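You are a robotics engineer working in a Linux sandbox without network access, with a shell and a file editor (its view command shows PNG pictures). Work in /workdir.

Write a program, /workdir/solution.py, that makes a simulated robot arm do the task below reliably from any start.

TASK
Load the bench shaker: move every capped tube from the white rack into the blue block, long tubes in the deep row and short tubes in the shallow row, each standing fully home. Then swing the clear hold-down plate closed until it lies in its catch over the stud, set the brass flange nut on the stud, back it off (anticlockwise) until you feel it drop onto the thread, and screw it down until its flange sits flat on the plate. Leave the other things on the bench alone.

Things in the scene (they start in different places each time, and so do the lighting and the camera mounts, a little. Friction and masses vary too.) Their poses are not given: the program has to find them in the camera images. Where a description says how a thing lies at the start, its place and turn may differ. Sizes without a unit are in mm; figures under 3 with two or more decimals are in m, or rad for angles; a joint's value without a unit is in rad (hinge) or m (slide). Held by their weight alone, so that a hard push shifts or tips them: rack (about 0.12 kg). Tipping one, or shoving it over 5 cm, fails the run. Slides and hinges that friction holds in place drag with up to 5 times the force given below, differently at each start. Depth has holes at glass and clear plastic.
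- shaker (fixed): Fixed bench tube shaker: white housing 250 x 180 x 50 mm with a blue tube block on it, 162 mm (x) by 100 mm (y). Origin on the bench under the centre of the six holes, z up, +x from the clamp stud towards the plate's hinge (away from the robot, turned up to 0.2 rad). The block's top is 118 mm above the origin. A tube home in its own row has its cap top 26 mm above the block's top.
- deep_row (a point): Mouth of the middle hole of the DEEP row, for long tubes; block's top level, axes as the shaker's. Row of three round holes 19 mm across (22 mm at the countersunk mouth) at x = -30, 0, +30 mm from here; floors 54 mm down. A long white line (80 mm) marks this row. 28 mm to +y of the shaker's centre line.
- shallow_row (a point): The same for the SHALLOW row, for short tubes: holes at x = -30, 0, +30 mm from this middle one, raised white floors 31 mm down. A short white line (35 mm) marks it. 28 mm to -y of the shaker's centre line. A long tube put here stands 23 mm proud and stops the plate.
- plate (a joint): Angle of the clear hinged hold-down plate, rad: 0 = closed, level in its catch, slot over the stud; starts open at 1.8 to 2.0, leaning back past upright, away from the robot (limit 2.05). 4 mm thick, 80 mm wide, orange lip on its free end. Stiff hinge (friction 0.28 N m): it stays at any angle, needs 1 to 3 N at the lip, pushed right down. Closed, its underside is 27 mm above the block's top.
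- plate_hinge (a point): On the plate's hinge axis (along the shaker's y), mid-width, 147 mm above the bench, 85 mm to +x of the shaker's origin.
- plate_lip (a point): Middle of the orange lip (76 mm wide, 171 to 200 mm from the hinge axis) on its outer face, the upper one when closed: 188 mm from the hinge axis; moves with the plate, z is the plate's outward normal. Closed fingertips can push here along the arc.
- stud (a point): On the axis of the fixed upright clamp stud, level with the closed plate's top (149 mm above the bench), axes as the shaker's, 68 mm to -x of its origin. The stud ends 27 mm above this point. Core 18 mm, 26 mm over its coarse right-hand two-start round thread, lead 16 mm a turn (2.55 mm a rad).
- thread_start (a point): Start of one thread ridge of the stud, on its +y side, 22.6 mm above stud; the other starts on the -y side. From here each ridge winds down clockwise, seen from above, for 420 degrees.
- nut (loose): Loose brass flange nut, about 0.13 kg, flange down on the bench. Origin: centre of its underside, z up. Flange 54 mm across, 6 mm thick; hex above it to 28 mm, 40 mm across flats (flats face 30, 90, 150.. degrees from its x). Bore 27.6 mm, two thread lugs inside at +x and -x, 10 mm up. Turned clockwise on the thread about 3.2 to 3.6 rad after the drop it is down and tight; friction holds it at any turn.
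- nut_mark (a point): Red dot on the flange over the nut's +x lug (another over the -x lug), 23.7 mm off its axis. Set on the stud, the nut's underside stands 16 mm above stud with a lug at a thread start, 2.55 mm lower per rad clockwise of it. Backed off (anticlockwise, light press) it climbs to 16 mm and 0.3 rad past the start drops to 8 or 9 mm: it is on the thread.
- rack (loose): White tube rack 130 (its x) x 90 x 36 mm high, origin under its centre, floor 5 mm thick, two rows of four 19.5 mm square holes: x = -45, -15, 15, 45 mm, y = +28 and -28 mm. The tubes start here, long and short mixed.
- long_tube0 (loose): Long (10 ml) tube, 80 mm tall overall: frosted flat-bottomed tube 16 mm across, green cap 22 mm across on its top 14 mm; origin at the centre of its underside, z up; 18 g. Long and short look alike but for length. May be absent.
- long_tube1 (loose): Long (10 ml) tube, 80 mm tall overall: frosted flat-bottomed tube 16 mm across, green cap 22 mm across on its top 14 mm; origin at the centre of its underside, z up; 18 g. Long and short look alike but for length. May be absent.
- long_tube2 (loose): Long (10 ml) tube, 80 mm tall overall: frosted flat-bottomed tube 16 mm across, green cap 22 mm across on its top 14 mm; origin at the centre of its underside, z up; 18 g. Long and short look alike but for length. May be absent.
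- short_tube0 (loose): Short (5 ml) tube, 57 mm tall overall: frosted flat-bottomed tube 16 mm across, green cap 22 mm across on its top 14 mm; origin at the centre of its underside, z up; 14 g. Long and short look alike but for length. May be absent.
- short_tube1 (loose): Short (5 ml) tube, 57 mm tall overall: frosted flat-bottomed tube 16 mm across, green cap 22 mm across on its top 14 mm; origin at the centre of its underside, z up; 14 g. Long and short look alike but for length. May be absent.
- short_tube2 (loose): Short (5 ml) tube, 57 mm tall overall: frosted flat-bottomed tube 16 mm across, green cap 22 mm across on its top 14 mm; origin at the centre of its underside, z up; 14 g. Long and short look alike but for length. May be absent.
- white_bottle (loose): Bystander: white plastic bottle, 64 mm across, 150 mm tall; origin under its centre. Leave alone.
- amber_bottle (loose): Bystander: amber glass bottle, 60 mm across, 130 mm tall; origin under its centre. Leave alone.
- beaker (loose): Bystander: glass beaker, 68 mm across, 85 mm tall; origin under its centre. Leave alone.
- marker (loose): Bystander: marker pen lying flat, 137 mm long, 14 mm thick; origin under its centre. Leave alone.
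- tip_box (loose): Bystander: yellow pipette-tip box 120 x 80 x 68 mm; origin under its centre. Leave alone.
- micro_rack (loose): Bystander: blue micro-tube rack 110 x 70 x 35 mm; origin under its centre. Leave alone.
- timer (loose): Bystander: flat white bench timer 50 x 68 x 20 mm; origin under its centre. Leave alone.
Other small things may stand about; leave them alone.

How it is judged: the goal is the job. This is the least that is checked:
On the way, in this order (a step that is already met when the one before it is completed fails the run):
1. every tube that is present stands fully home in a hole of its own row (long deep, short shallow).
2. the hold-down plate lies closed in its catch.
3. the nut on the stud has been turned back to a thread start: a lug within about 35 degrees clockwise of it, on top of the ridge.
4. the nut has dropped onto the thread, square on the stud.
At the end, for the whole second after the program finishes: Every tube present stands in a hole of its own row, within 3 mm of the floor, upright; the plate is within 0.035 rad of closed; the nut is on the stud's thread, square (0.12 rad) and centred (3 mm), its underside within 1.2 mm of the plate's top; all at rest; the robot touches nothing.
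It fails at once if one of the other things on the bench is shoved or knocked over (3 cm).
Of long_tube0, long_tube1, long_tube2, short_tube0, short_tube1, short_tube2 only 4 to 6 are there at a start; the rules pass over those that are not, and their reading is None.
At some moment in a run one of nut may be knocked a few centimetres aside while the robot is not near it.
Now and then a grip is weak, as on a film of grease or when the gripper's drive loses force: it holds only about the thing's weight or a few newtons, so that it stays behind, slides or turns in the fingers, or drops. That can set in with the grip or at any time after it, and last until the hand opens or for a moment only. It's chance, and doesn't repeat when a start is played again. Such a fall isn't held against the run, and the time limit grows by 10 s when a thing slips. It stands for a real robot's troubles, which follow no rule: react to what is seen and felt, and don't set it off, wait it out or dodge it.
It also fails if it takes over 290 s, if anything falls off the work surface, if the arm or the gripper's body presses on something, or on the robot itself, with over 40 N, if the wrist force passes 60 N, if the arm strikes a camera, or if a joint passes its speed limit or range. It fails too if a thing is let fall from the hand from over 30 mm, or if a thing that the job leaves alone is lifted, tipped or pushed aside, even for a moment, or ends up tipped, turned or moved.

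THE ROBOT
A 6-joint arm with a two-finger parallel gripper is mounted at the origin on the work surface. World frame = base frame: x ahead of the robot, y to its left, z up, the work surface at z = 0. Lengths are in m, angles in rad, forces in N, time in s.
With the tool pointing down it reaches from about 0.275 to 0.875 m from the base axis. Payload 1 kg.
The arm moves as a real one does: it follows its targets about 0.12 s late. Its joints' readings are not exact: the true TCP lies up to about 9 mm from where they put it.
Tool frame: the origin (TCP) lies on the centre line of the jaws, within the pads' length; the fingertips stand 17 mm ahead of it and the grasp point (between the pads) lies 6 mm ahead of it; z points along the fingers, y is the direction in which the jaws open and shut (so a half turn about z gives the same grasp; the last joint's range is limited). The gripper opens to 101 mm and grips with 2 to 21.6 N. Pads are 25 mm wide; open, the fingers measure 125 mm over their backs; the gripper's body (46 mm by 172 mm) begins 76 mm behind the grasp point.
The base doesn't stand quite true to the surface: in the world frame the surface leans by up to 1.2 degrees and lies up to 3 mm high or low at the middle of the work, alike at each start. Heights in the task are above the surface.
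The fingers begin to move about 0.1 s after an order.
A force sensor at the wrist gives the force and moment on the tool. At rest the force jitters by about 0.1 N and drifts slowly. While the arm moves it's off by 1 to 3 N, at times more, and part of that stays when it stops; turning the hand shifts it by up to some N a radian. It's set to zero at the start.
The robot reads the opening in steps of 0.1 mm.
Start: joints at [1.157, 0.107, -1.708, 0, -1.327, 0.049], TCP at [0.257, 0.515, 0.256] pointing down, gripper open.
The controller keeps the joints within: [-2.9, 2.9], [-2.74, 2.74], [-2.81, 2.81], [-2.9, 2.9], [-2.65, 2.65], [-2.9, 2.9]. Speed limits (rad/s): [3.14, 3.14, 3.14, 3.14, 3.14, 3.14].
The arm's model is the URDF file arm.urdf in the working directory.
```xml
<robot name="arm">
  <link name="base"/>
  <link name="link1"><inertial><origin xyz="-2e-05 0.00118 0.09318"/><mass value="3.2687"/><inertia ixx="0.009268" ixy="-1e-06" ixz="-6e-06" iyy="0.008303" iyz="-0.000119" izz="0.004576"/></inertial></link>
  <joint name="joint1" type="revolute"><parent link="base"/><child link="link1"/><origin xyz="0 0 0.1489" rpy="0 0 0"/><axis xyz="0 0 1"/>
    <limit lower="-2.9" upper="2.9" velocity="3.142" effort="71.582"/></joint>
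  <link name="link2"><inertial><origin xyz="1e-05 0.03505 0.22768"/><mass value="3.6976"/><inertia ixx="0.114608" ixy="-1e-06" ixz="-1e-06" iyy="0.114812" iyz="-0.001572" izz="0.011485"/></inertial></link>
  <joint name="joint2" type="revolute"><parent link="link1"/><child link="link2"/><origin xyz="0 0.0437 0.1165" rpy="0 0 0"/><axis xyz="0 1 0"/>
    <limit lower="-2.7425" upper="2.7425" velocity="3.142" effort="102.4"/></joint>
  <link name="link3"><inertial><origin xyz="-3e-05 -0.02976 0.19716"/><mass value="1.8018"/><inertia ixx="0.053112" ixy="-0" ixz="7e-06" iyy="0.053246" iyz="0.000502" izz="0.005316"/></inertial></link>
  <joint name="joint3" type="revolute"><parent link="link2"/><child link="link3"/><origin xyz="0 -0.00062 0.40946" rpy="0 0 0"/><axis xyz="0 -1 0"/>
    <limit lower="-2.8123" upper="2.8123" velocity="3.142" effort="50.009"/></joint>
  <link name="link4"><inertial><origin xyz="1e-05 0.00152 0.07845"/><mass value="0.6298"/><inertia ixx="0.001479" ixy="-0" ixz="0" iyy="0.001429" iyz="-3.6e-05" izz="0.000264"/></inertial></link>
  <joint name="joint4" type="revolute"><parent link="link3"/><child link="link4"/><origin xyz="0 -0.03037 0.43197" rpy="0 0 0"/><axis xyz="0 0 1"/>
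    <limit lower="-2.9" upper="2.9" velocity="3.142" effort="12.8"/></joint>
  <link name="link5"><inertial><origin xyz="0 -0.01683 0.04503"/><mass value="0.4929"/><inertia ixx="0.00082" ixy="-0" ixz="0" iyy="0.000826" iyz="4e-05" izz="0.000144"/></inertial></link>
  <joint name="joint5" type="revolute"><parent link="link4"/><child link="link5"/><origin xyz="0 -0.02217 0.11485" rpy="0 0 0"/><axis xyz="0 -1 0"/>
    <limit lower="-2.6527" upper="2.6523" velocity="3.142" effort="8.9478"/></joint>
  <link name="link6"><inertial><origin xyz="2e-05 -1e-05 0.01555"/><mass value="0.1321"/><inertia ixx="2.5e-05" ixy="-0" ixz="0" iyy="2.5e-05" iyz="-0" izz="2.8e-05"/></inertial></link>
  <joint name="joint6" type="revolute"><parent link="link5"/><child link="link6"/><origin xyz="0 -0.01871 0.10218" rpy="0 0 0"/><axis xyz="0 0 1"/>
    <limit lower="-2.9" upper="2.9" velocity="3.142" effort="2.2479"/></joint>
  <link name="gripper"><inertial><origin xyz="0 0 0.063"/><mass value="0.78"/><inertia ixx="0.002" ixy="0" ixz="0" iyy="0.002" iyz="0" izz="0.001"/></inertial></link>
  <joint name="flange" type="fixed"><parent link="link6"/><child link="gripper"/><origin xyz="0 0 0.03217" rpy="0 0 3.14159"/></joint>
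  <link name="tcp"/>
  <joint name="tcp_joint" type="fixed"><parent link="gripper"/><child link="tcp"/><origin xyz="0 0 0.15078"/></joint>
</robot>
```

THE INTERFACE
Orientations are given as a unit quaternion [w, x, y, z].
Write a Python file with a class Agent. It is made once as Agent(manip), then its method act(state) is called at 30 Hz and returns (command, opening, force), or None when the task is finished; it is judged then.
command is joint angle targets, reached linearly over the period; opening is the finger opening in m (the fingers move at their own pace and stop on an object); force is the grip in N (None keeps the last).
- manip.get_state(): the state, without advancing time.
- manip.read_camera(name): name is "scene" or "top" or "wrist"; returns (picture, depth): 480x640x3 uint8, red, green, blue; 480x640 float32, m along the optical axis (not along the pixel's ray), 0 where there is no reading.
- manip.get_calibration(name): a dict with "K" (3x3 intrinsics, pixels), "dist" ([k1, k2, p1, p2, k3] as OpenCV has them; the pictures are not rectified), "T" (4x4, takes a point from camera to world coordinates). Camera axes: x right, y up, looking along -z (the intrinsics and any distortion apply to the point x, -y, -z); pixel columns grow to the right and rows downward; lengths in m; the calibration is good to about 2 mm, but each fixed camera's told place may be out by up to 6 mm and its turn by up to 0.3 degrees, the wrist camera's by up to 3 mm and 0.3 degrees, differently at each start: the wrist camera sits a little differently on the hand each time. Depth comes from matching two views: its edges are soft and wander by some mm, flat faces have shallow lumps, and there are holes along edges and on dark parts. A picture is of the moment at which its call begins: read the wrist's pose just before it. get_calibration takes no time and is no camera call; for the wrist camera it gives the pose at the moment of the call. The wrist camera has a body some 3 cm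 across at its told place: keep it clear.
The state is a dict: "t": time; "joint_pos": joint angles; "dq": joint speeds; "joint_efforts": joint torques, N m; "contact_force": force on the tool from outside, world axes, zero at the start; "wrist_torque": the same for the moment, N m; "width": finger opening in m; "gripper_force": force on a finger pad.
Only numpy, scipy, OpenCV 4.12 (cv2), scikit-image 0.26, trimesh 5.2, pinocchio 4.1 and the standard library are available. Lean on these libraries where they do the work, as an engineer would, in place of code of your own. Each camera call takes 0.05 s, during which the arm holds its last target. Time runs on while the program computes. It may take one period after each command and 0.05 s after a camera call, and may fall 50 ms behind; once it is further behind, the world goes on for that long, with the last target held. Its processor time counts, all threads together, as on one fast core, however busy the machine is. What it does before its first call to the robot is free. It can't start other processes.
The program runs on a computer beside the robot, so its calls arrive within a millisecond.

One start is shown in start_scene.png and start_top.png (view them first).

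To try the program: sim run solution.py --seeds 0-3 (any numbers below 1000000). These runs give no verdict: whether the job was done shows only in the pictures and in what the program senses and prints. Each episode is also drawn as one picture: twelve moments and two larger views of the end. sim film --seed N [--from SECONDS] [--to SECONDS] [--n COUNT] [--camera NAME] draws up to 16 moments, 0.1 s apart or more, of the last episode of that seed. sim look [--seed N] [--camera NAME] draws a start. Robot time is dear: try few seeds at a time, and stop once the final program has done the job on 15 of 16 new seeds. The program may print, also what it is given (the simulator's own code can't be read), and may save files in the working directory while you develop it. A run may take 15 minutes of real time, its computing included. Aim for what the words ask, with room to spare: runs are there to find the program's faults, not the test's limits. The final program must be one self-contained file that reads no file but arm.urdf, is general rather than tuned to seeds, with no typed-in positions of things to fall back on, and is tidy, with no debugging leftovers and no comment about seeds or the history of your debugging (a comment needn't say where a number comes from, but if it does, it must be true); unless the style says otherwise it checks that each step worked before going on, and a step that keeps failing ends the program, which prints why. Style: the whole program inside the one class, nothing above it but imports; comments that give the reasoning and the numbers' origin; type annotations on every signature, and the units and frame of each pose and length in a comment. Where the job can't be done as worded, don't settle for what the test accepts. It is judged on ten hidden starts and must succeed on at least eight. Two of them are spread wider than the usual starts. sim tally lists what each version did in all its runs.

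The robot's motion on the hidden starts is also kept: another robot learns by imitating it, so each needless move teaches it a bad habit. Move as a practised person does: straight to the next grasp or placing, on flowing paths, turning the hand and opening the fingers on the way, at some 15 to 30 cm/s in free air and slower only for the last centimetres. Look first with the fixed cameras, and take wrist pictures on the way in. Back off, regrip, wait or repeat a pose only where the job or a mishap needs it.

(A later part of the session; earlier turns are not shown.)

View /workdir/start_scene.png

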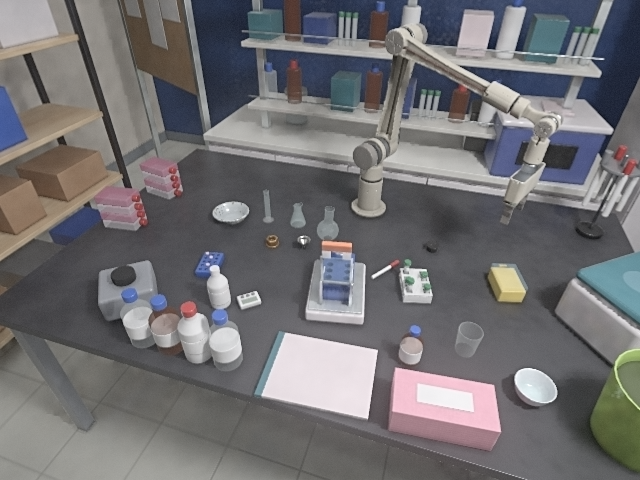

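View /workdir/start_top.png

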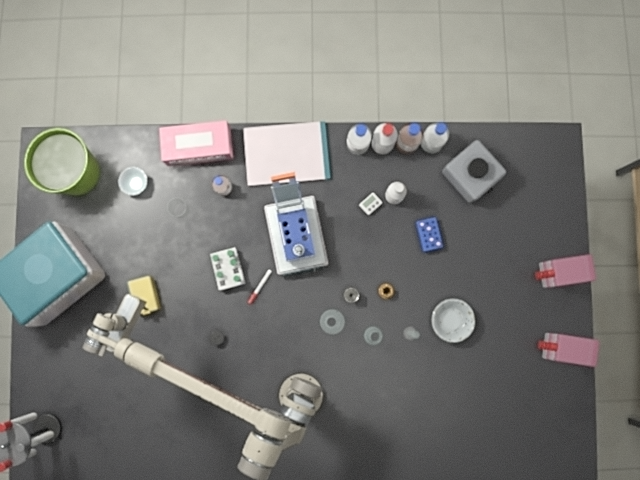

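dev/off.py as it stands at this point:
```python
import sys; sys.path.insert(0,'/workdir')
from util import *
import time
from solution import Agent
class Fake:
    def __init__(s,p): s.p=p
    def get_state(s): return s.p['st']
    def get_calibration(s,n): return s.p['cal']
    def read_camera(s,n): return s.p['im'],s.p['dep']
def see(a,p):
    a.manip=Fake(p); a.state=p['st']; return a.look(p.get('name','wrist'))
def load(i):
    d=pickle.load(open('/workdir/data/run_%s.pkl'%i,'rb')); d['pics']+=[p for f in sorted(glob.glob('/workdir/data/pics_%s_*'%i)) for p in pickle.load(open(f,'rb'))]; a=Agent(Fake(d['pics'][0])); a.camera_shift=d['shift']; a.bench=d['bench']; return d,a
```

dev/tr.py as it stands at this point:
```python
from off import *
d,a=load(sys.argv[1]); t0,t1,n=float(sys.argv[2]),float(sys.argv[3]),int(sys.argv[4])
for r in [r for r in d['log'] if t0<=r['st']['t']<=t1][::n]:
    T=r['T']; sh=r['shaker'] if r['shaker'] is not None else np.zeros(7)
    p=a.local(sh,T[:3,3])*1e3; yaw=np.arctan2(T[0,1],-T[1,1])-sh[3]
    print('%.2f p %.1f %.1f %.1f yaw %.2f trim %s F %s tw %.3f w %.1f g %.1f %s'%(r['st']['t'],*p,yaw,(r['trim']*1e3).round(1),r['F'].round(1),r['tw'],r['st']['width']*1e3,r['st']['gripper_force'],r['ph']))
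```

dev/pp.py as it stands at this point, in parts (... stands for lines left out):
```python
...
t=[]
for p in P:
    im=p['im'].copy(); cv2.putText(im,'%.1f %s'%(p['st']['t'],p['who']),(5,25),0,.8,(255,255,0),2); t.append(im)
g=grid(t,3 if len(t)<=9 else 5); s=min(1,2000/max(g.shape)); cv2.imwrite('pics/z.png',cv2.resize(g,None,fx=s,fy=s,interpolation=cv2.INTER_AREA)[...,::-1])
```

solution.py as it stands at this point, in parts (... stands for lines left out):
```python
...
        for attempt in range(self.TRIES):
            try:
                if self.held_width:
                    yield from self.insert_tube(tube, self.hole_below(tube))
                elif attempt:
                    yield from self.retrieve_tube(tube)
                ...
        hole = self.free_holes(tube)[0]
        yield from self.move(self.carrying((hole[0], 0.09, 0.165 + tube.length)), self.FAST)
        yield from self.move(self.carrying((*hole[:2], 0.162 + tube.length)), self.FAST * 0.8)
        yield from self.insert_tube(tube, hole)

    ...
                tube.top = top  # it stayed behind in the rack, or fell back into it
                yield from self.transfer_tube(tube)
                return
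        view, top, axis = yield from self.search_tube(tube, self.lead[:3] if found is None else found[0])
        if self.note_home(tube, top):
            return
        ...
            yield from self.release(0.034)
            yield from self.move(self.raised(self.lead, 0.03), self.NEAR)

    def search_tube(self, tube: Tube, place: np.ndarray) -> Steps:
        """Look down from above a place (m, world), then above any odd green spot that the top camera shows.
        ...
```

```bash
cd /workdir; cat > dev/t4.py <<'E'
from off import *
t=[]
for i in (891185756,778700866,778548356,891185577):
  d,a=load(i)
  for p in [p for p in d['pics'] if p['name']=='wrist' and (p['who'] in('find_nut','fit_nut') or (p['who']=='search_tube' and 20<p['st']['t']<22))][:3]:
    v=see(a,p); b=a.blobs(a.coloured(v,a.BRASS),300)
    if not b: continue
    r,c=int(b[0][0].mean()),int(b[0][1].mean()); s=np.s_[max(r-55,0):r+55,c-55:c+55]
    h=((v.hsv[...,0].astype(int)+10)%180); hh=cv2.applyColorMap(np.clip(h*6,0,255).astype('u1'),cv2.COLORMAP_TURBO); hh[v.hsv[...,1]<40]=0
    t.append(cv2.resize(np.hstack([p['im'][s][...,::-1],hh[s]]),(660,330),interpolation=0))
    top=v.points[b[0]][:,2]; f=top>np.percentile(top,85)-.002; print(i,np.percentile(v.hsv[b[0]][f],[2,50,98],axis=0).T.ravel(), np.percentile(h[s][v.hsv[s][...,1]>50]-10,[0,.2,1]))
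cv2.imwrite('pics/z.png',grid(t,3))
d,a=load(891185577)
for p in d['pics']:
    if p['who']=='insert_tube':
        a.held=np.zeros(3); a.held_tilt=.17; v=see(a,p); a.measure_held_tube(v); print(p['st']['t'],a.held,a.held_tilt, np.percentile(v.hsv[330:370,350:400].reshape(-1,3),[2,50,98],axis=0).T.ravel())
E
python3 dev/t4.py; python3 dev/tr.py 891185716 38 61 4 | sed 's/load_tubes[^ ]*//; s/fit_nut:[0-9]*\///' | grep -v take_nut
```

View /workdir/pics/z.png

```text
891185756 [ 17.  24.  26.  86.  96. 150. 203. 255. 255.] [ 7.    9.18 13.  ]
891185756 [ 18.   23.   25.   79.   97.  126.  215.1 255.  255. ] [ 0.  7. 11.]
891185756 [ 18.    23.    25.    78.    97.   136.64 190.52 255.   255.  ] [ 0.  8. 11.]
778700866 [ 18.  21.  24.  87. 104. 159. 158. 255. 255.] [ 4.  6. 11.]
778700866 [ 18.    20.    22.    90.   113.   171.78 147.   245.   255.  ] [ 0.  4. 11.]
778700866 [ 18.    19.    20.    93.   123.   161.04  82.   150.   213.  ] [13. 14. 16.]
778548356 [ 15.  17.  22.  84. 114. 158. 152. 230. 255.] [ 5.  7. 11.]
778548356 [ 16.    17.    19.24  90.   115.   140.   177.76 235.   255.  ] [ 3.  5. 11.]
778548356 [ 14.    17.    18.    73.   124.   157.76  58.   174.   252.  ] [11. 13. 13.]
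891185577 [ 18.    19.    22.    89.   110.   149.   176.56 252.   255.  ] [ 6.  7. 10.]
4.3333 [-0.0013 -0.      0.0026] 0.17 [69. 70. 72. 62. 74. 83. 52. 70. 80.]
4.75 [-0.0012 -0.0001  0.0026] 0.17 [71. 73. 76. 73. 87. 98. 52. 68. 77.]
6.0667 [-0.0025  0.0014  0.0037] 0.17 [ 71.  72.  74.  87.  97. 105.  79.  86.  91.]
11.9 [-0.0019 -0.0003  0.0021] 0.17 [69. 71. 73. 58. 73. 81. 54. 68. 77.]
13.45 [0. 0. 0.] 0.17 [ 70.  71.  73.  92. 101. 110.  69.  76.  82.]
38.00 p -30.9 60.4 225.1 yaw 0.00 trim [0. 0. 0.] F [ 0.9 -0.4 -0.4] tw -0.004 w 21.2 g 15.0 
38.18 p -30.4 19.6 224.9 yaw -0.00 trim [0. 0. 0.] F [ 0.3 -1.3 -0.4] tw -0.015 w 21.2 g 15.0 
38.32 p -31.0 0.8 223.8 yaw 0.00 trim [0. 0. 0.] F [-0.3  1.   0.2] tw 0.007 w 21.2 g 15.0 
38.45 p -30.1 -19.9 219.8 yaw 0.00 trim [0. 0. 0.] F [-0.2 -0.5 -0. ] tw -0.006 w 21.2 g 15.0 
38.58 p -28.5 -26.7 208.0 yaw 0.00 trim [0. 0. 0.] F [ 0.9 -1.1  0.8] tw -0.008 w 21.2 g 15.0 
38.72 p -29.9 -27.1 192.3 yaw 0.00 trim [0. 0. 0.] F [ 0.4 -0.8 -0.8] tw -0.005 w 21.2 g 15.0 
38.85 p -28.9 -27.3 183.7 yaw 0.00 trim [0. 0. 0.] F [ 0.3 -0.7 -0.3] tw -0.002 w 21.2 g 15.0 
38.98 p -28.4 -27.5 174.7 yaw 0.00 trim [0. 0. 0.] F [-0.  -0.9  0.3] tw 0.002 w 21.2 g 15.0 
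39.12 p -28.7 -27.7 161.5 yaw 0.00 trim [0. 0. 0.] F [ 0.5 -0.8  0.1] tw 0.001 w 21.2 g 15.0 
39.25 p -30.0 -27.7 149.5 yaw 0.00 trim [0. 0. 0.] F [ 0.8 -0.5 -0.7] tw 0.004 w 21.2 g 15.0 
39.38 p -29.2 -27.8 147.1 yaw 0.00 trim [0. 0. 0.] F [ 0.5 -0.6 -0.4] tw 0.002 w 22.8 g 0.0 
39.62 p -29.0 -27.7 147.0 yaw -0.00 trim [0. 0. 0.] F [ 0.2 -0.7 -0.1] tw 0.014 w 37.8 g 0.0 close_plate:1019/move:224
39.75 p -29.7 -27.6 147.4 yaw -0.00 trim [0. 0. 0.] F [ 0.4 -0.8 -0.3] tw 0.001 w 38.0 g 0.0 close_plate:1020/move:224
39.88 p -31.9 -27.3 156.6 yaw -0.00 trim [0. 0. 0.] F [-0.7 -0.6 -2.1] tw -0.003 w 38.0 g 0.0 close_plate:1020/move:224
40.02 p -27.2 -26.6 184.4 yaw -0.00 trim [0. 0. 0.] F [-0.  -1.3  0.2] tw -0.009 w 38.0 g 0.0 close_plate:1020/move:224
40.15 p -17.7 -21.1 215.2 yaw -0.00 trim [0. 0. 0.] F [-0.1 -1.5 -0.5] tw -0.004 w 38.0 g 0.0 close_plate:1023/move:224
40.33 p -2.8 -12.1 251.8 yaw -0.00 trim [0. 0. 0.] F [ 0.4 -1.  -0.4] tw -0.003 w 36.4 g 0.0 close_plate:1023/move:224
40.47 p 11.5 -4.5 280.4 yaw -0.00 trim [0. 0. 0.] F [-0.2 -0.5 -1. ] tw 0.009 w 20.2 g 0.0 close_plate:1023/move:224
40.60 p 32.1 -1.0 313.5 yaw 0.00 trim [0. 0. 0.] F [-1.5 -1.1 -0.2] tw 0.004 w 3.0 g 0.0 close_plate:1023/move:224
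40.73 p 53.5 -0.5 342.4 yaw -0.00 trim [0. 0. 0.] F [ 0.2 -1.1 -0.1] tw -0.002 w 0.5 g 0.0 close_plate:1024/move:224
40.87 p 77.1 -0.6 370.2 yaw -0.00 trim [0. 0. 0.] F [ 0.  -0.1  1.3] tw 0.001 w 0.5 g 0.0 close_plate:1026/move:224
41.05 p 105.5 -0.5 382.9 yaw -0.00 trim [0. 0. 0.] F [-3.1 -0.7 -0.8] tw 0.006 w 0.5 g 0.0 close_plate:1028/move:224
41.18 p 136.8 -1.0 382.2 yaw -0.00 trim [0. 0. 0.] F [ 0.4 -0.8  0.8] tw -0.001 w 0.5 g 0.0 close_plate:1028/move:224
41.32 p 156.9 -0.9 368.6 yaw -0.00 trim [0. 0. 0.] F [ 1.3 -0.9  1. ] tw -0.007 w 0.5 g 0.0 close_plate:1030/move:224
41.45 p 162.0 -0.6 351.0 yaw -0.00 trim [0. 0. 0.] F [ 0.3 -2.  -0.7] tw 0.002 w 0.5 g 0.0 close_plate:1030/move:224
41.58 p 155.7 -0.2 339.7 yaw -0.00 trim [0. 0. 0.] F [ 1.1 -0.3 -0.7] tw 0.004 w 0.5 g 0.0 close_plate:1032/move:224
41.72 p 146.1 0.0 342.7 yaw -0.00 trim [0. 0. 0.] F [ 5.6 -1.1 -3.8] tw -0.008 w 0.5 g 2.1 close_plate:1032/move:224
41.85 p 124.6 0.0 347.9 yaw -0.00 trim [0. 0. 0.] F [ 5.5 -1.9 -3.6] tw -0.006 w 0.5 g 2.1 close_plate:1032/move:224
41.98 p 98.1 0.2 351.9 yaw 0.00 trim [0. 0. 0.] F [ 6.2 -0.8 -3.5] tw -0.013 w 0.5 g 2.2 close_plate:1032/move:224
42.12 p 70.6 0.4 353.0 yaw 0.00 trim [0. 0. 0.] F [ 6.2 -0.6 -3.6] tw -0.009 w 0.5 g 2.4 close_plate:1032/move:224
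42.25 p 43.4 0.5 349.4 yaw 0.00 trim [0. 0. 0.] F [ 6.8 -0.8 -4.1] tw -0.016 w 0.5 g 2.5 close_plate:1032/move:224
42.38 p 16.9 0.7 342.9 yaw 0.00 trim [0. 0. 0.] F [ 6.1 -0.6 -2.4] tw -0.006 w 0.5 g 2.4 close_plate:1032/move:224
42.52 p -8.1 0.7 331.6 yaw 0.00 trim [0. 0. 0.] F [ 6.7 -1.5 -1.3] tw -0.011 w 0.5 g 2.4 close_plate:1032/move:224
42.65 p -30.3 0.6 316.0 yaw 0.00 trim [0. 0. 0.] F [ 6.1 -0.6  0.1] tw -0.004 w 0.5 g 2.3 close_plate:1032/move:224
42.78 p -49.7 0.5 297.1 yaw 0.00 trim [0. 0. 0.] F [ 6.5 -1.   0.4] tw -0.007 w 0.5 g 2.2 close_plate:1032/move:224
42.92 p -64.6 0.5 277.8 yaw 0.00 trim [0. 0. 0.] F [ 6.1 -0.2  1.5] tw -0.008 w 0.5 g 2.2 close_plate:1032/move:224
43.05 p -76.2 0.4 258.5 yaw 0.00 trim [0. 0. 0.] F [ 4.5 -0.7  2.6] tw 0.000 w 0.5 g 2.2 close_plate:1032/move:224
43.18 p -87.0 0.3 233.8 yaw 0.00 trim [0. 0. 0.] F [ 6.1 -0.1  3.2] tw 0.009 w 0.5 g 2.2 close_plate:1034/move:224
43.32 p -93.6 0.2 211.0 yaw 0.00 trim [0. 0. 0.] F [5.6 0.1 2.9] tw 0.007 w 0.5 g 2.1 close_plate:1034/move:224
43.45 p -97.8 0.1 192.4 yaw 0.00 trim [0. 0. 0.] F [ 4.6 -0.8  3.1] tw 0.007 w 0.5 g 2.1 close_plate:1034/move:224
43.58 p -100.2 0.1 180.4 yaw 0.00 trim [0. 0. 0.] F [ 5.1 -0.3  3.4] tw 0.007 w 0.5 g 2.1 close_plate:1035/move:224
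43.72 p -101.0 0.0 172.0 yaw 0.00 trim [0. 0. 0.] F [ 4.7 -0.4  3.7] tw 0.001 w 0.5 g 2.1 close_plate:1035/move:224
43.85 p -102.6 -0.1 165.7 yaw 0.00 trim [0. 0. 0.] F [ 4.2 -0.4  3.6] tw 0.016 w 0.5 g 1.6 close_plate:1036/move:224
43.98 p -103.2 -0.1 165.6 yaw 0.00 trim [0. 0. 0.] F [1.6 0.1 9.5] tw 0.013 w 0.5 g 4.7 close_plate:1036/move:224
44.12 p -109.2 0.0 165.9 yaw -0.00 trim [0. 0. 0.] F [ 3.1 -0.7  0.3] tw 0.012 w 0.5 g 0.3 find_nut:1097/move:224
44.35 p -107.4 -0.0 190.3 yaw -0.00 trim [0. 0. 0.] F [ 1.3 -0.3 -1.1] tw 0.002 w 2.1 g 0.0 find_nut:1097/move:224
44.48 p -106.9 -5.8 213.4 yaw 0.00 trim [0. 0. 0.] F [1.3 0.2 0.4] tw 0.011 w 18.3 g 0.0 find_nut:1097/move:224
44.62 p -114.1 -28.3 223.4 yaw 0.00 trim [0. 0. 0.] F [0.5 0.3 0.4] tw 0.013 w 37.2 g 0.0 find_nut:1097/move:224
44.75 p -126.4 -61.7 223.0 yaw 0.00 trim [0. 0. 0.] F [ 0.2 -1.   0.1] tw -0.001 w 55.7 g 0.0 find_nut:1097/move:224
44.88 p -139.7 -96.6 220.9 yaw -0.00 trim [0. 0. 0.] F [ 0.6 -1.  -0.4] tw 0.010 w 59.7 g 0.0 find_nut:1097/move:224
45.02 p -152.6 -131.4 219.4 yaw -0.00 trim [0. 0. 0.] F [ 0.3 -0.5 -0.1] tw -0.002 w 60.0 g 0.0 find_nut:1097/move:224
45.15 p -166.3 -165.9 216.5 yaw -0.00 trim [0. 0. 0.] F [ 0.6 -0.6 -1.2] tw -0.001 w 60.0 g 0.0 find_nut:1097/move:224
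45.28 p -179.1 -200.7 214.7 yaw -0.00 trim [0. 0. 0.] F [ 0.9 -0.9 -0.2] tw -0.009 w 60.0 g 0.0 find_nut:1097/move:224
45.47 p -196.6 -248.1 211.9 yaw -0.00 trim [0. 0. 0.] F [ 0.3 -2.   0.6] tw -0.003 w 60.0 g 0.0 find_nut:1099/settle:236/wait:231
45.60 p -204.5 -269.4 210.7 yaw -0.00 trim [0. 0. 0.] F [0.3 0.2 0.4] tw 0.007 w 60.0 g 0.0 find_nut:1099/settle:236/wait:231
45.73 p -211.8 -288.7 209.2 yaw -0.00 trim [0. 0. 0.] F [ 0.1 -1.5 -0. ] tw -0.001 w 60.0 g 0.0 find_nut:1099/settle:236/wait:231
47.97 p -211.4 -295.7 28.2 yaw -1.47 trim [0. 0. 0.] F [0.  0.4 0.8] tw -0.005 w 39.9 g 21.6 set_nut:1173/move:224
48.10 p -211.4 -295.7 28.2 yaw -1.47 trim [0. 0. 0.] F [-0.1  0.2  1. ] tw 0.010 w 39.9 g 21.6 set_nut:1174/move:224
48.23 p -214.0 -293.2 30.1 yaw -1.47 trim [0. 0. 0.] F [ 0.   0.4 -1.8] tw -0.003 w 39.9 g 21.6 set_nut:1174/move:224
48.37 p -214.3 -292.4 47.1 yaw -1.47 trim [0. 0. 0.] F [ 0.1  0.7 -2. ] tw 0.003 w 39.9 g 21.6 set_nut:1174/move:224
48.50 p -213.1 -292.7 79.0 yaw -1.47 trim [0. 0. 0.] F [ 0.2  0.8 -1.9] tw 0.002 w 39.9 g 21.6 set_nut:1178/move:224
48.63 p -211.8 -293.1 115.8 yaw -1.47 trim [0. 0. 0.] F [-0.4 -0.2 -0.7] tw -0.004 w 39.9 g 21.6 set_nut:1178/move:224
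48.77 p -207.4 -286.3 144.9 yaw -1.41 trim [0. 0. 0.] F [-0.8 -0.7 -0.3] tw -0.010 w 39.9 g 21.6 set_nut:1178/move:224
48.90 p -196.5 -263.3 160.1 yaw -1.25 trim [0. 0. 0.] F [-0.1 -0.3 -1.2] tw -0.009 w 39.9 g 21.6 set_nut:1178/move:224
49.03 p -182.4 -233.8 170.8 yaw -1.04 trim [0. 0. 0.] F [ 0.5 -0.5 -1.9] tw -0.008 w 39.9 g 21.6 set_nut:1178/move:224
49.17 p -168.0 -203.6 180.9 yaw -0.83 trim [0. 0. 0.] F [ 0.4 -0.2 -1.6] tw -0.003 w 39.9 g 21.6 set_nut:1178/move:224
49.30 p -154.6 -173.1 189.9 yaw -0.62 trim [0. 0. 0.] F [1.3 0.8 0.2] tw -0.002 w 39.9 g 21.6 set_nut:1178/move:224
49.43 p -140.0 -143.3 200.2 yaw -0.41 trim [0. 0. 0.] F [ 0.5  1.  -0.9] tw 0.001 w 39.9 g 21.6 set_nut:1179/move:224
49.57 p -125.5 -113.4 210.2 yaw -0.19 trim [0. 0. 0.] F [ 0.3  0.8 -0. ] tw -0.001 w 39.9 g 21.6 set_nut:1179/move:224
49.70 p -110.6 -83.9 218.1 yaw 0.02 trim [0. 0. 0.] F [-0.3  0.7 -0.7] tw 0.001 w 39.9 g 21.6 set_nut:1179/move:224
49.83 p -97.4 -55.9 220.5 yaw 0.22 trim [0. 0. 0.] F [ 0.8  0.9 -1.6] tw 0.007 w 39.9 g 21.6 set_nut:1181/move:224
50.02 p -84.8 -28.9 221.5 yaw 0.42 trim [0. 0. 0.] F [-0.7 -1.2 -1. ] tw -0.008 w 39.9 g 21.6 set_nut:1181/move:224
50.15 p -74.5 -8.4 221.0 yaw 0.55 trim [0. 0. 0.] F [ 0.5  1.5 -0.8] tw 0.010 w 39.9 g 21.6 set_nut:1181/move:224
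50.28 p -70.4 -0.2 216.3 yaw 0.61 trim [0. 0. 0.] F [ 0.2  1.7 -0.7] tw 0.012 w 39.9 g 21.6 set_nut:1182/settle:236/wait:231
50.42 p -68.2 0.2 210.2 yaw 0.62 trim [0. 0. 0.] F [ 0.4 -0.4  0. ] tw -0.009 w 39.9 g 21.6 set_nut:1185/move:224
50.55 p -68.2 0.1 205.1 yaw 0.62 trim [0. 0. 0.] F [ 0.1 -0.4 -0.5] tw 0.003 w 39.9 g 21.6 set_nut:1185/move:224
50.68 p -67.3 0.0 203.7 yaw 0.62 trim [0. 0. 0.] F [ 0.4 -0.3  0. ] tw -0.008 w 39.9 g 21.6 set_nut:1185/move:224
50.82 p -67.2 0.2 200.7 yaw 0.62 trim [0. 0. 0.] F [ 0.2 -0.3  0.1] tw 0.001 w 39.9 g 21.6 set_nut:1186/settle:236/wait:231
50.95 p -67.5 0.3 196.3 yaw 0.62 trim [0. 0. 0.] F [ 0.1 -0.1 -0.1] tw -0.000 w 39.9 g 21.6 set_nut:1186/settle:236/wait:231
51.08 p -67.6 0.3 192.9 yaw 0.62 trim [ 0.   0.  -0.3] F [ 0.2 -0.4 -0. ] tw -0.004 w 39.9 g 21.6 set_nut:1188/wait:231
51.22 p -67.4 0.3 191.4 yaw 0.62 trim [ 0.   0.  -1.6] F [ 0.  -0.4 -0. ] tw -0.005 w 39.9 g 21.6 set_nut:1188/wait:231
51.35 p -67.5 0.4 190.1 yaw 0.62 trim [ 0.   0.  -2.9] F [ 0.1 -0.4 -0. ] tw -0.004 w 39.9 g 21.6 set_nut:1188/wait:231
51.48 p -67.0 0.3 189.6 yaw 0.62 trim [ 0.   0.  -2.8] F [ 0.1 -0.2  1.1] tw -0.010 w 39.9 g 21.6 set_nut:1188/wait:231
51.62 p -67.0 0.3 189.6 yaw 0.62 trim [ 0.   0.  -2.7] F [-0.1 -0.2  1.4] tw -0.005 w 39.9 g 21.6 set_nut:1188/wait:231
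51.75 p -67.0 0.3 189.6 yaw 0.62 trim [ 0.  0. -3.] F [-0.  -0.2  1.8] tw -0.007 w 39.9 g 21.6 back_off_nut:1234/turn_nut:1222
51.88 p -66.9 0.3 189.5 yaw 0.63 trim [ 0.   0.  -2.6] F [-0.2 -0.4  2.7] tw -0.020 w 39.9 g 21.6 back_off_nut:1234/turn_nut:1222
52.02 p -66.9 0.3 189.6 yaw 0.67 trim [ 0.   0.  -2.3] F [-0.4 -0.1  3.2] tw -0.032 w 39.9 g 21.6 back_off_nut:1234/turn_nut:1222
52.15 p -66.9 0.5 189.8 yaw 0.76 trim [ 0.   0.  -1.9] F [-0.5  0.   3.4] tw -0.028 w 39.9 g 21.6 back_off_nut:1234/turn_nut:1222
52.28 p -67.1 0.8 190.1 yaw 0.86 trim [ 0.   0.  -1.1] F [-0.2  0.4  4.5] tw -0.020 w 39.9 g 21.6 back_off_nut:1234/turn_nut:1222
52.42 p -67.2 0.7 190.3 yaw 0.97 trim [ 0.   0.  -1.4] F [-0.7  0.3  3.6] tw -0.020 w 39.9 g 21.6 back_off_nut:1234/turn_nut:1222
52.55 p -67.2 0.6 190.6 yaw 1.07 trim [ 0.   0.  -0.8] F [-0.1  0.9  4.2] tw -0.031 w 39.9 g 21.6 back_off_nut:1234/turn_nut:1222
52.68 p -67.6 0.8 190.9 yaw 1.18 trim [ 0.   0.  -0.4] F [-0.2  0.5  4.4] tw -0.020 w 39.9 g 21.6 back_off_nut:1234/turn_nut:1222
52.82 p -67.6 0.7 191.1 yaw 1.29 trim [ 0.   0.  -0.3] F [0.2 0.1 4.1] tw -0.021 w 39.9 g 21.6 back_off_nut:1234/turn_nut:1222
52.95 p -67.6 0.6 191.3 yaw 1.39 trim [0.  0.  0.2] F [-0.2  0.2  4.6] tw -0.021 w 39.9 g 21.6 back_off_nut:1234/turn_nut:1222
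53.08 p -68.1 0.6 191.5 yaw 1.50 trim [0.  0.  0.2] F [-0.6  0.1  4.4] tw -0.025 w 39.9 g 21.6 back_off_nut:1234/turn_nut:1222
53.22 p -68.5 0.4 191.5 yaw 1.61 trim [-0.   0.   0.1] F [-0.8 -0.2  4.1] tw -0.024 w 39.9 g 21.6 back_off_nut:1234/turn_nut:1222
53.35 p -67.9 0.2 191.3 yaw 1.71 trim [-0.  -0.  -0.9] F [ 0.5 -0.9  2.6] tw -0.001 w 39.9 g 21.6 back_off_nut:1235/turn_nut:1222
53.48 p -67.8 0.8 190.3 yaw 1.81 trim [-0.  -0.  -2.6] F [ 0.9 -0.3  1.1] tw 0.013 w 39.9 g 21.6 back_off_nut:1235/turn_nut:1222
53.62 p -68.3 0.8 187.9 yaw 1.88 trim [ 0.  -0.  -5.6] F [ 1.4 -0.6  0. ] tw 0.003 w 39.9 g 21.6 back_off_nut:1236/wait:231
53.75 p -68.6 0.6 185.1 yaw 1.91 trim [ 0.  -0.  -7.3] F [ 0.7 -1.   0.1] tw 0.010 w 39.9 g 21.6 tighten_nut:1247/turn_nut:1222
53.88 p -68.6 0.6 184.9 yaw 1.92 trim [ 0.  -0.  -6.6] F [-0.2 -0.8  1.9] tw -0.004 w 39.9 g 21.6 tighten_nut:1247/turn_nut:1222
54.02 p -68.1 0.8 184.8 yaw 1.85 trim [ 0.  -0.  -7.1] F [-0.  -0.7  1.2] tw 0.003 w 39.9 g 21.6 tighten_nut:1247/turn_nut:1222
54.15 p -68.1 0.8 184.4 yaw 1.71 trim [ 0.  -0.  -7.4] F [ 0.1 -0.2  1.3] tw 0.001 w 39.9 g 21.6 tighten_nut:1247/turn_nut:1222
54.28 p -68.0 0.8 184.0 yaw 1.54 trim [ 0. -0. -8.] F [ 0.4 -0.6  0.9] tw -0.001 w 39.9 g 21.6 tighten_nut:1247/turn_nut:1222
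54.42 p -67.9 0.8 183.5 yaw 1.37 trim [ 0.  -0.  -8.7] F [0.9 0.2 0.4] tw 0.005 w 39.9 g 21.6 tighten_nut:1247/turn_nut:1222
54.55 p -67.7 0.8 183.1 yaw 1.20 trim [ 0.  -0.  -8.7] F [-0.  -0.6  1.3] tw 0.004 w 39.9 g 21.6 tighten_nut:1247/turn_nut:1222
54.68 p -67.7 0.8 182.7 yaw 1.03 trim [ 0.  -0.  -9.4] F [0.4 0.  0.7] tw -0.004 w 39.9 g 21.6 tighten_nut:1247/turn_nut:1222
54.82 p -67.5 0.9 182.2 yaw 0.86 trim [ 0.  -0.  -9.6] F [0.8 0.5 1.2] tw 0.008 w 39.9 g 21.6 tighten_nut:1247/turn_nut:1222
54.95 p -67.4 0.8 181.8 yaw 0.68 trim [  0.  -0. -10.] F [ 0.8 -0.3  1.2] tw -0.001 w 39.9 g 21.6 tighten_nut:1247/turn_nut:1222
55.08 p -67.3 0.8 181.4 yaw 0.51 trim [  0.   -0.  -10.6] F [ 0.1 -0.3  0.8] tw -0.000 w 39.9 g 21.6 tighten_nut:1247/turn_nut:1222
55.22 p -67.1 0.6 181.0 yaw 0.34 trim [  0.   -0.  -11.1] F [ 0.8 -0.8  0.7] tw 0.003 w 39.9 g 21.6 tighten_nut:1247/turn_nut:1222
55.35 p -67.1 0.6 180.6 yaw 0.17 trim [  0.  -0. -11.] F [ 0.2 -0.6  1.6] tw -0.004 w 39.9 g 21.6 tighten_nut:1247/turn_nut:1222
55.48 p -67.4 0.4 180.2 yaw -0.00 trim [  0.   -0.  -11.8] F [ 0.1 -0.2  0.9] tw -0.006 w 39.9 g 21.6 tighten_nut:1247/turn_nut:1222
55.62 p -67.4 0.5 179.7 yaw -0.17 trim [  0.   -0.  -12.4] F [0.5 0.2 0.7] tw -0.007 w 39.9 g 21.6 tighten_nut:1247/turn_nut:1222
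55.75 p -67.3 0.3 179.3 yaw -0.35 trim [  0.   -0.  -12.8] F [ 0.5 -0.5  0.6] tw -0.004 w 39.9 g 21.6 tighten_nut:1247/turn_nut:1222
55.88 p -67.4 0.2 178.8 yaw -0.52 trim [  0.   -0.  -13.1] F [0.5 0.1 1.2] tw -0.004 w 39.9 g 21.6 tighten_nut:1247/turn_nut:1222
56.02 p -67.5 -0.0 178.4 yaw -0.69 trim [  0.   -0.  -13.3] F [ 1.  -0.8  1.4] tw -0.006 w 39.9 g 21.6 tighten_nut:1247/turn_nut:1222
56.15 p -67.6 -0.0 178.0 yaw -0.86 trim [  0.   -0.  -14.4] F [ 0.4 -0.3  0.1] tw -0.007 w 39.9 g 21.6 tighten_nut:1247/turn_nut:1222
56.28 p -67.6 -0.1 177.4 yaw -1.03 trim [  0.   -0.  -14.5] F [ 0.6 -0.1  1.1] tw -0.007 w 39.9 g 21.6 tighten_nut:1247/turn_nut:1222
56.42 p -67.9 -0.2 177.0 yaw -1.21 trim [  0.  -0. -15.] F [ 0.3 -0.5  0.9] tw -0.002 w 39.9 g 21.6 tighten_nut:1247/turn_nut:1222
56.55 p -67.9 -0.2 176.5 yaw -1.38 trim [  0.   -0.  -15.6] F [-0.   0.4  0.7] tw -0.008 w 39.9 g 21.6 tighten_nut:1248/turn_nut:1222
56.68 p -68.0 -0.2 176.1 yaw -1.55 trim [  0.   -0.  -15.5] F [-0.  -0.2  1.6] tw -0.009 w 39.9 g 21.6 tighten_nut:1248/turn_nut:1222
56.82 p -67.9 -0.2 176.1 yaw -1.68 trim [  0.   -0.  -15.7] F [ 0.7 -0.5  1.1] tw 0.003 w 39.9 g 21.6 tighten_nut:1248/turn_nut:1222
56.95 p -67.9 -0.2 176.2 yaw -1.76 trim [  0.   -0.  -15.6] F [ 0.6 -0.2  1.4] tw -0.006 w 39.9 g 21.6 tighten_nut:1248/turn_nut:1222
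57.08 p -67.9 -0.2 176.1 yaw -1.81 trim [  0.   -0.  -15.6] F [ 0.6 -0.5  1.4] tw -0.005 w 39.9 g 21.6 tighten_nut:1248/turn_nut:1222
57.22 p -67.9 -0.2 176.2 yaw -1.86 trim [  0.   -0.  -15.4] F [ 0.4 -0.3  1.8] tw 0.005 w 39.9 g 21.6 tighten_nut:1248/turn_nut:1222
57.35 p -67.9 -0.2 176.2 yaw -1.91 trim [  0.   -0.  -15.6] F [0.3 0.2 1.4] tw 0.005 w 39.9 g 21.6 tighten_nut:1248/turn_nut:1222
57.48 p -67.8 -0.2 176.2 yaw -1.95 trim [  0.   -0.  -15.6] F [ 0.6 -0.1  1.5] tw 0.008 w 39.9 g 21.6 tighten_nut:1248/turn_nut:1222
57.62 p -67.8 -0.2 176.1 yaw -2.00 trim [  0.   -0.  -15.5] F [0.6 0.1 1.5] tw -0.008 w 39.9 g 21.6 tighten_nut:1248/turn_nut:1222
57.75 p -67.8 -0.2 176.1 yaw -2.05 trim [  0.   -0.  -15.6] F [ 1.  -0.4  1.3] tw -0.001 w 39.9 g 21.6 tighten_nut:1248/turn_nut:1222
57.88 p -67.7 -0.2 176.2 yaw -2.09 trim [  0.   -0.  -15.6] F [ 0.9 -0.4  1.3] tw 0.004 w 39.9 g 21.6 tighten_nut:1248/turn_nut:1222
58.02 p -67.7 -0.4 176.1 yaw -2.14 trim [  0.   -0.  -15.7] F [ 1.1 -0.5  1.1] tw 0.020 w 39.9 g 21.6 tighten_nut:1248/turn_nut:1222
58.15 p -67.7 -0.4 176.1 yaw -2.18 trim [  0.   -0.  -15.6] F [ 0.9 -0.7  1.4] tw 0.031 w 39.9 g 21.6 tighten_nut:1248/turn_nut:1222
58.28 p -67.6 -0.5 176.1 yaw -2.23 trim [  0.   -0.  -15.6] F [ 1.1 -1.   1.4] tw 0.054 w 39.9 g 21.6 tighten_nut:1248/turn_nut:1222
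58.42 p -67.7 -0.4 176.1 yaw -2.28 trim [  0.   -0.  -15.6] F [ 0.9 -0.7  1.4] tw 0.080 w 39.9 g 21.6 tighten_nut:1248/turn_nut:1222
58.55 p -67.7 -0.4 176.1 yaw -2.32 trim [  0.   -0.  -15.5] F [ 1.1 -0.6  1.6] tw 0.093 w 39.9 g 21.6 tighten_nut:1248/turn_nut:1222
58.68 p -67.7 -0.4 176.1 yaw -2.37 trim [  0.1  -0.  -15.6] F [ 1.  -0.8  1.5] tw 0.102 w 39.9 g 21.6 tighten_nut:1248/turn_nut:1222
58.82 p -67.6 -0.4 176.1 yaw -2.41 trim [  0.1  -0.  -15.7] F [ 1.2 -0.2  1.2] tw 0.140 w 39.9 g 21.6 tighten_nut:1248/turn_nut:1222
58.95 p -67.5 -0.5 176.1 yaw -2.46 trim [  0.1  -0.  -15.6] F [ 1.2 -0.7  1.4] tw 0.212 w 39.9 g 21.6 tighten_nut:1249/wait:231
59.08 p -67.5 -0.5 176.0 yaw -2.50 trim [0. 0. 0.] F [ 1.6 -0.8  1.2] tw 0.228 w 39.9 g 21.6 tighten_nut:1251/release:292/wait:231
59.22 p -68.5 0.1 175.2 yaw -2.48 trim [0. 0. 0.] F [ 0.4 -0.3  1.3] tw -0.003 w 48.7 g 0.0 tighten_nut:1252/move:224
59.35 p -68.1 0.0 175.5 yaw -2.48 trim [0. 0. 0.] F [ 0.4 -0.2  1.4] tw -0.004 w 59.2 g 0.0 tighten_nut:1252/move:224
59.48 p -68.7 -0.1 177.3 yaw -2.48 trim [0. 0. 0.] F [ 0.5 -0.4  0.9] tw -0.000 w 60.0 g 0.0 tighten_nut:1252/move:224
59.62 p -68.3 -0.3 188.2 yaw -2.48 trim [0. 0. 0.] F [ 0.2 -0.2  1. ] tw -0.001 w 60.0 g 0.0 tighten_nut:1252/move:224
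59.75 p -67.1 -0.4 204.9 yaw -2.48 trim [0. 0. 0.] F [-0.   0.3  1.4] tw 0.002 w 60.0 g 0.0 tighten_nut:1253/settle:236/wait:231
59.88 p -66.8 -0.5 219.3 yaw -2.48 trim [0. 0. 0.] F [0.4 0.2 1.6] tw 0.001 w 60.0 g 0.0 tighten_nut:1253/settle:236/wait:231
```

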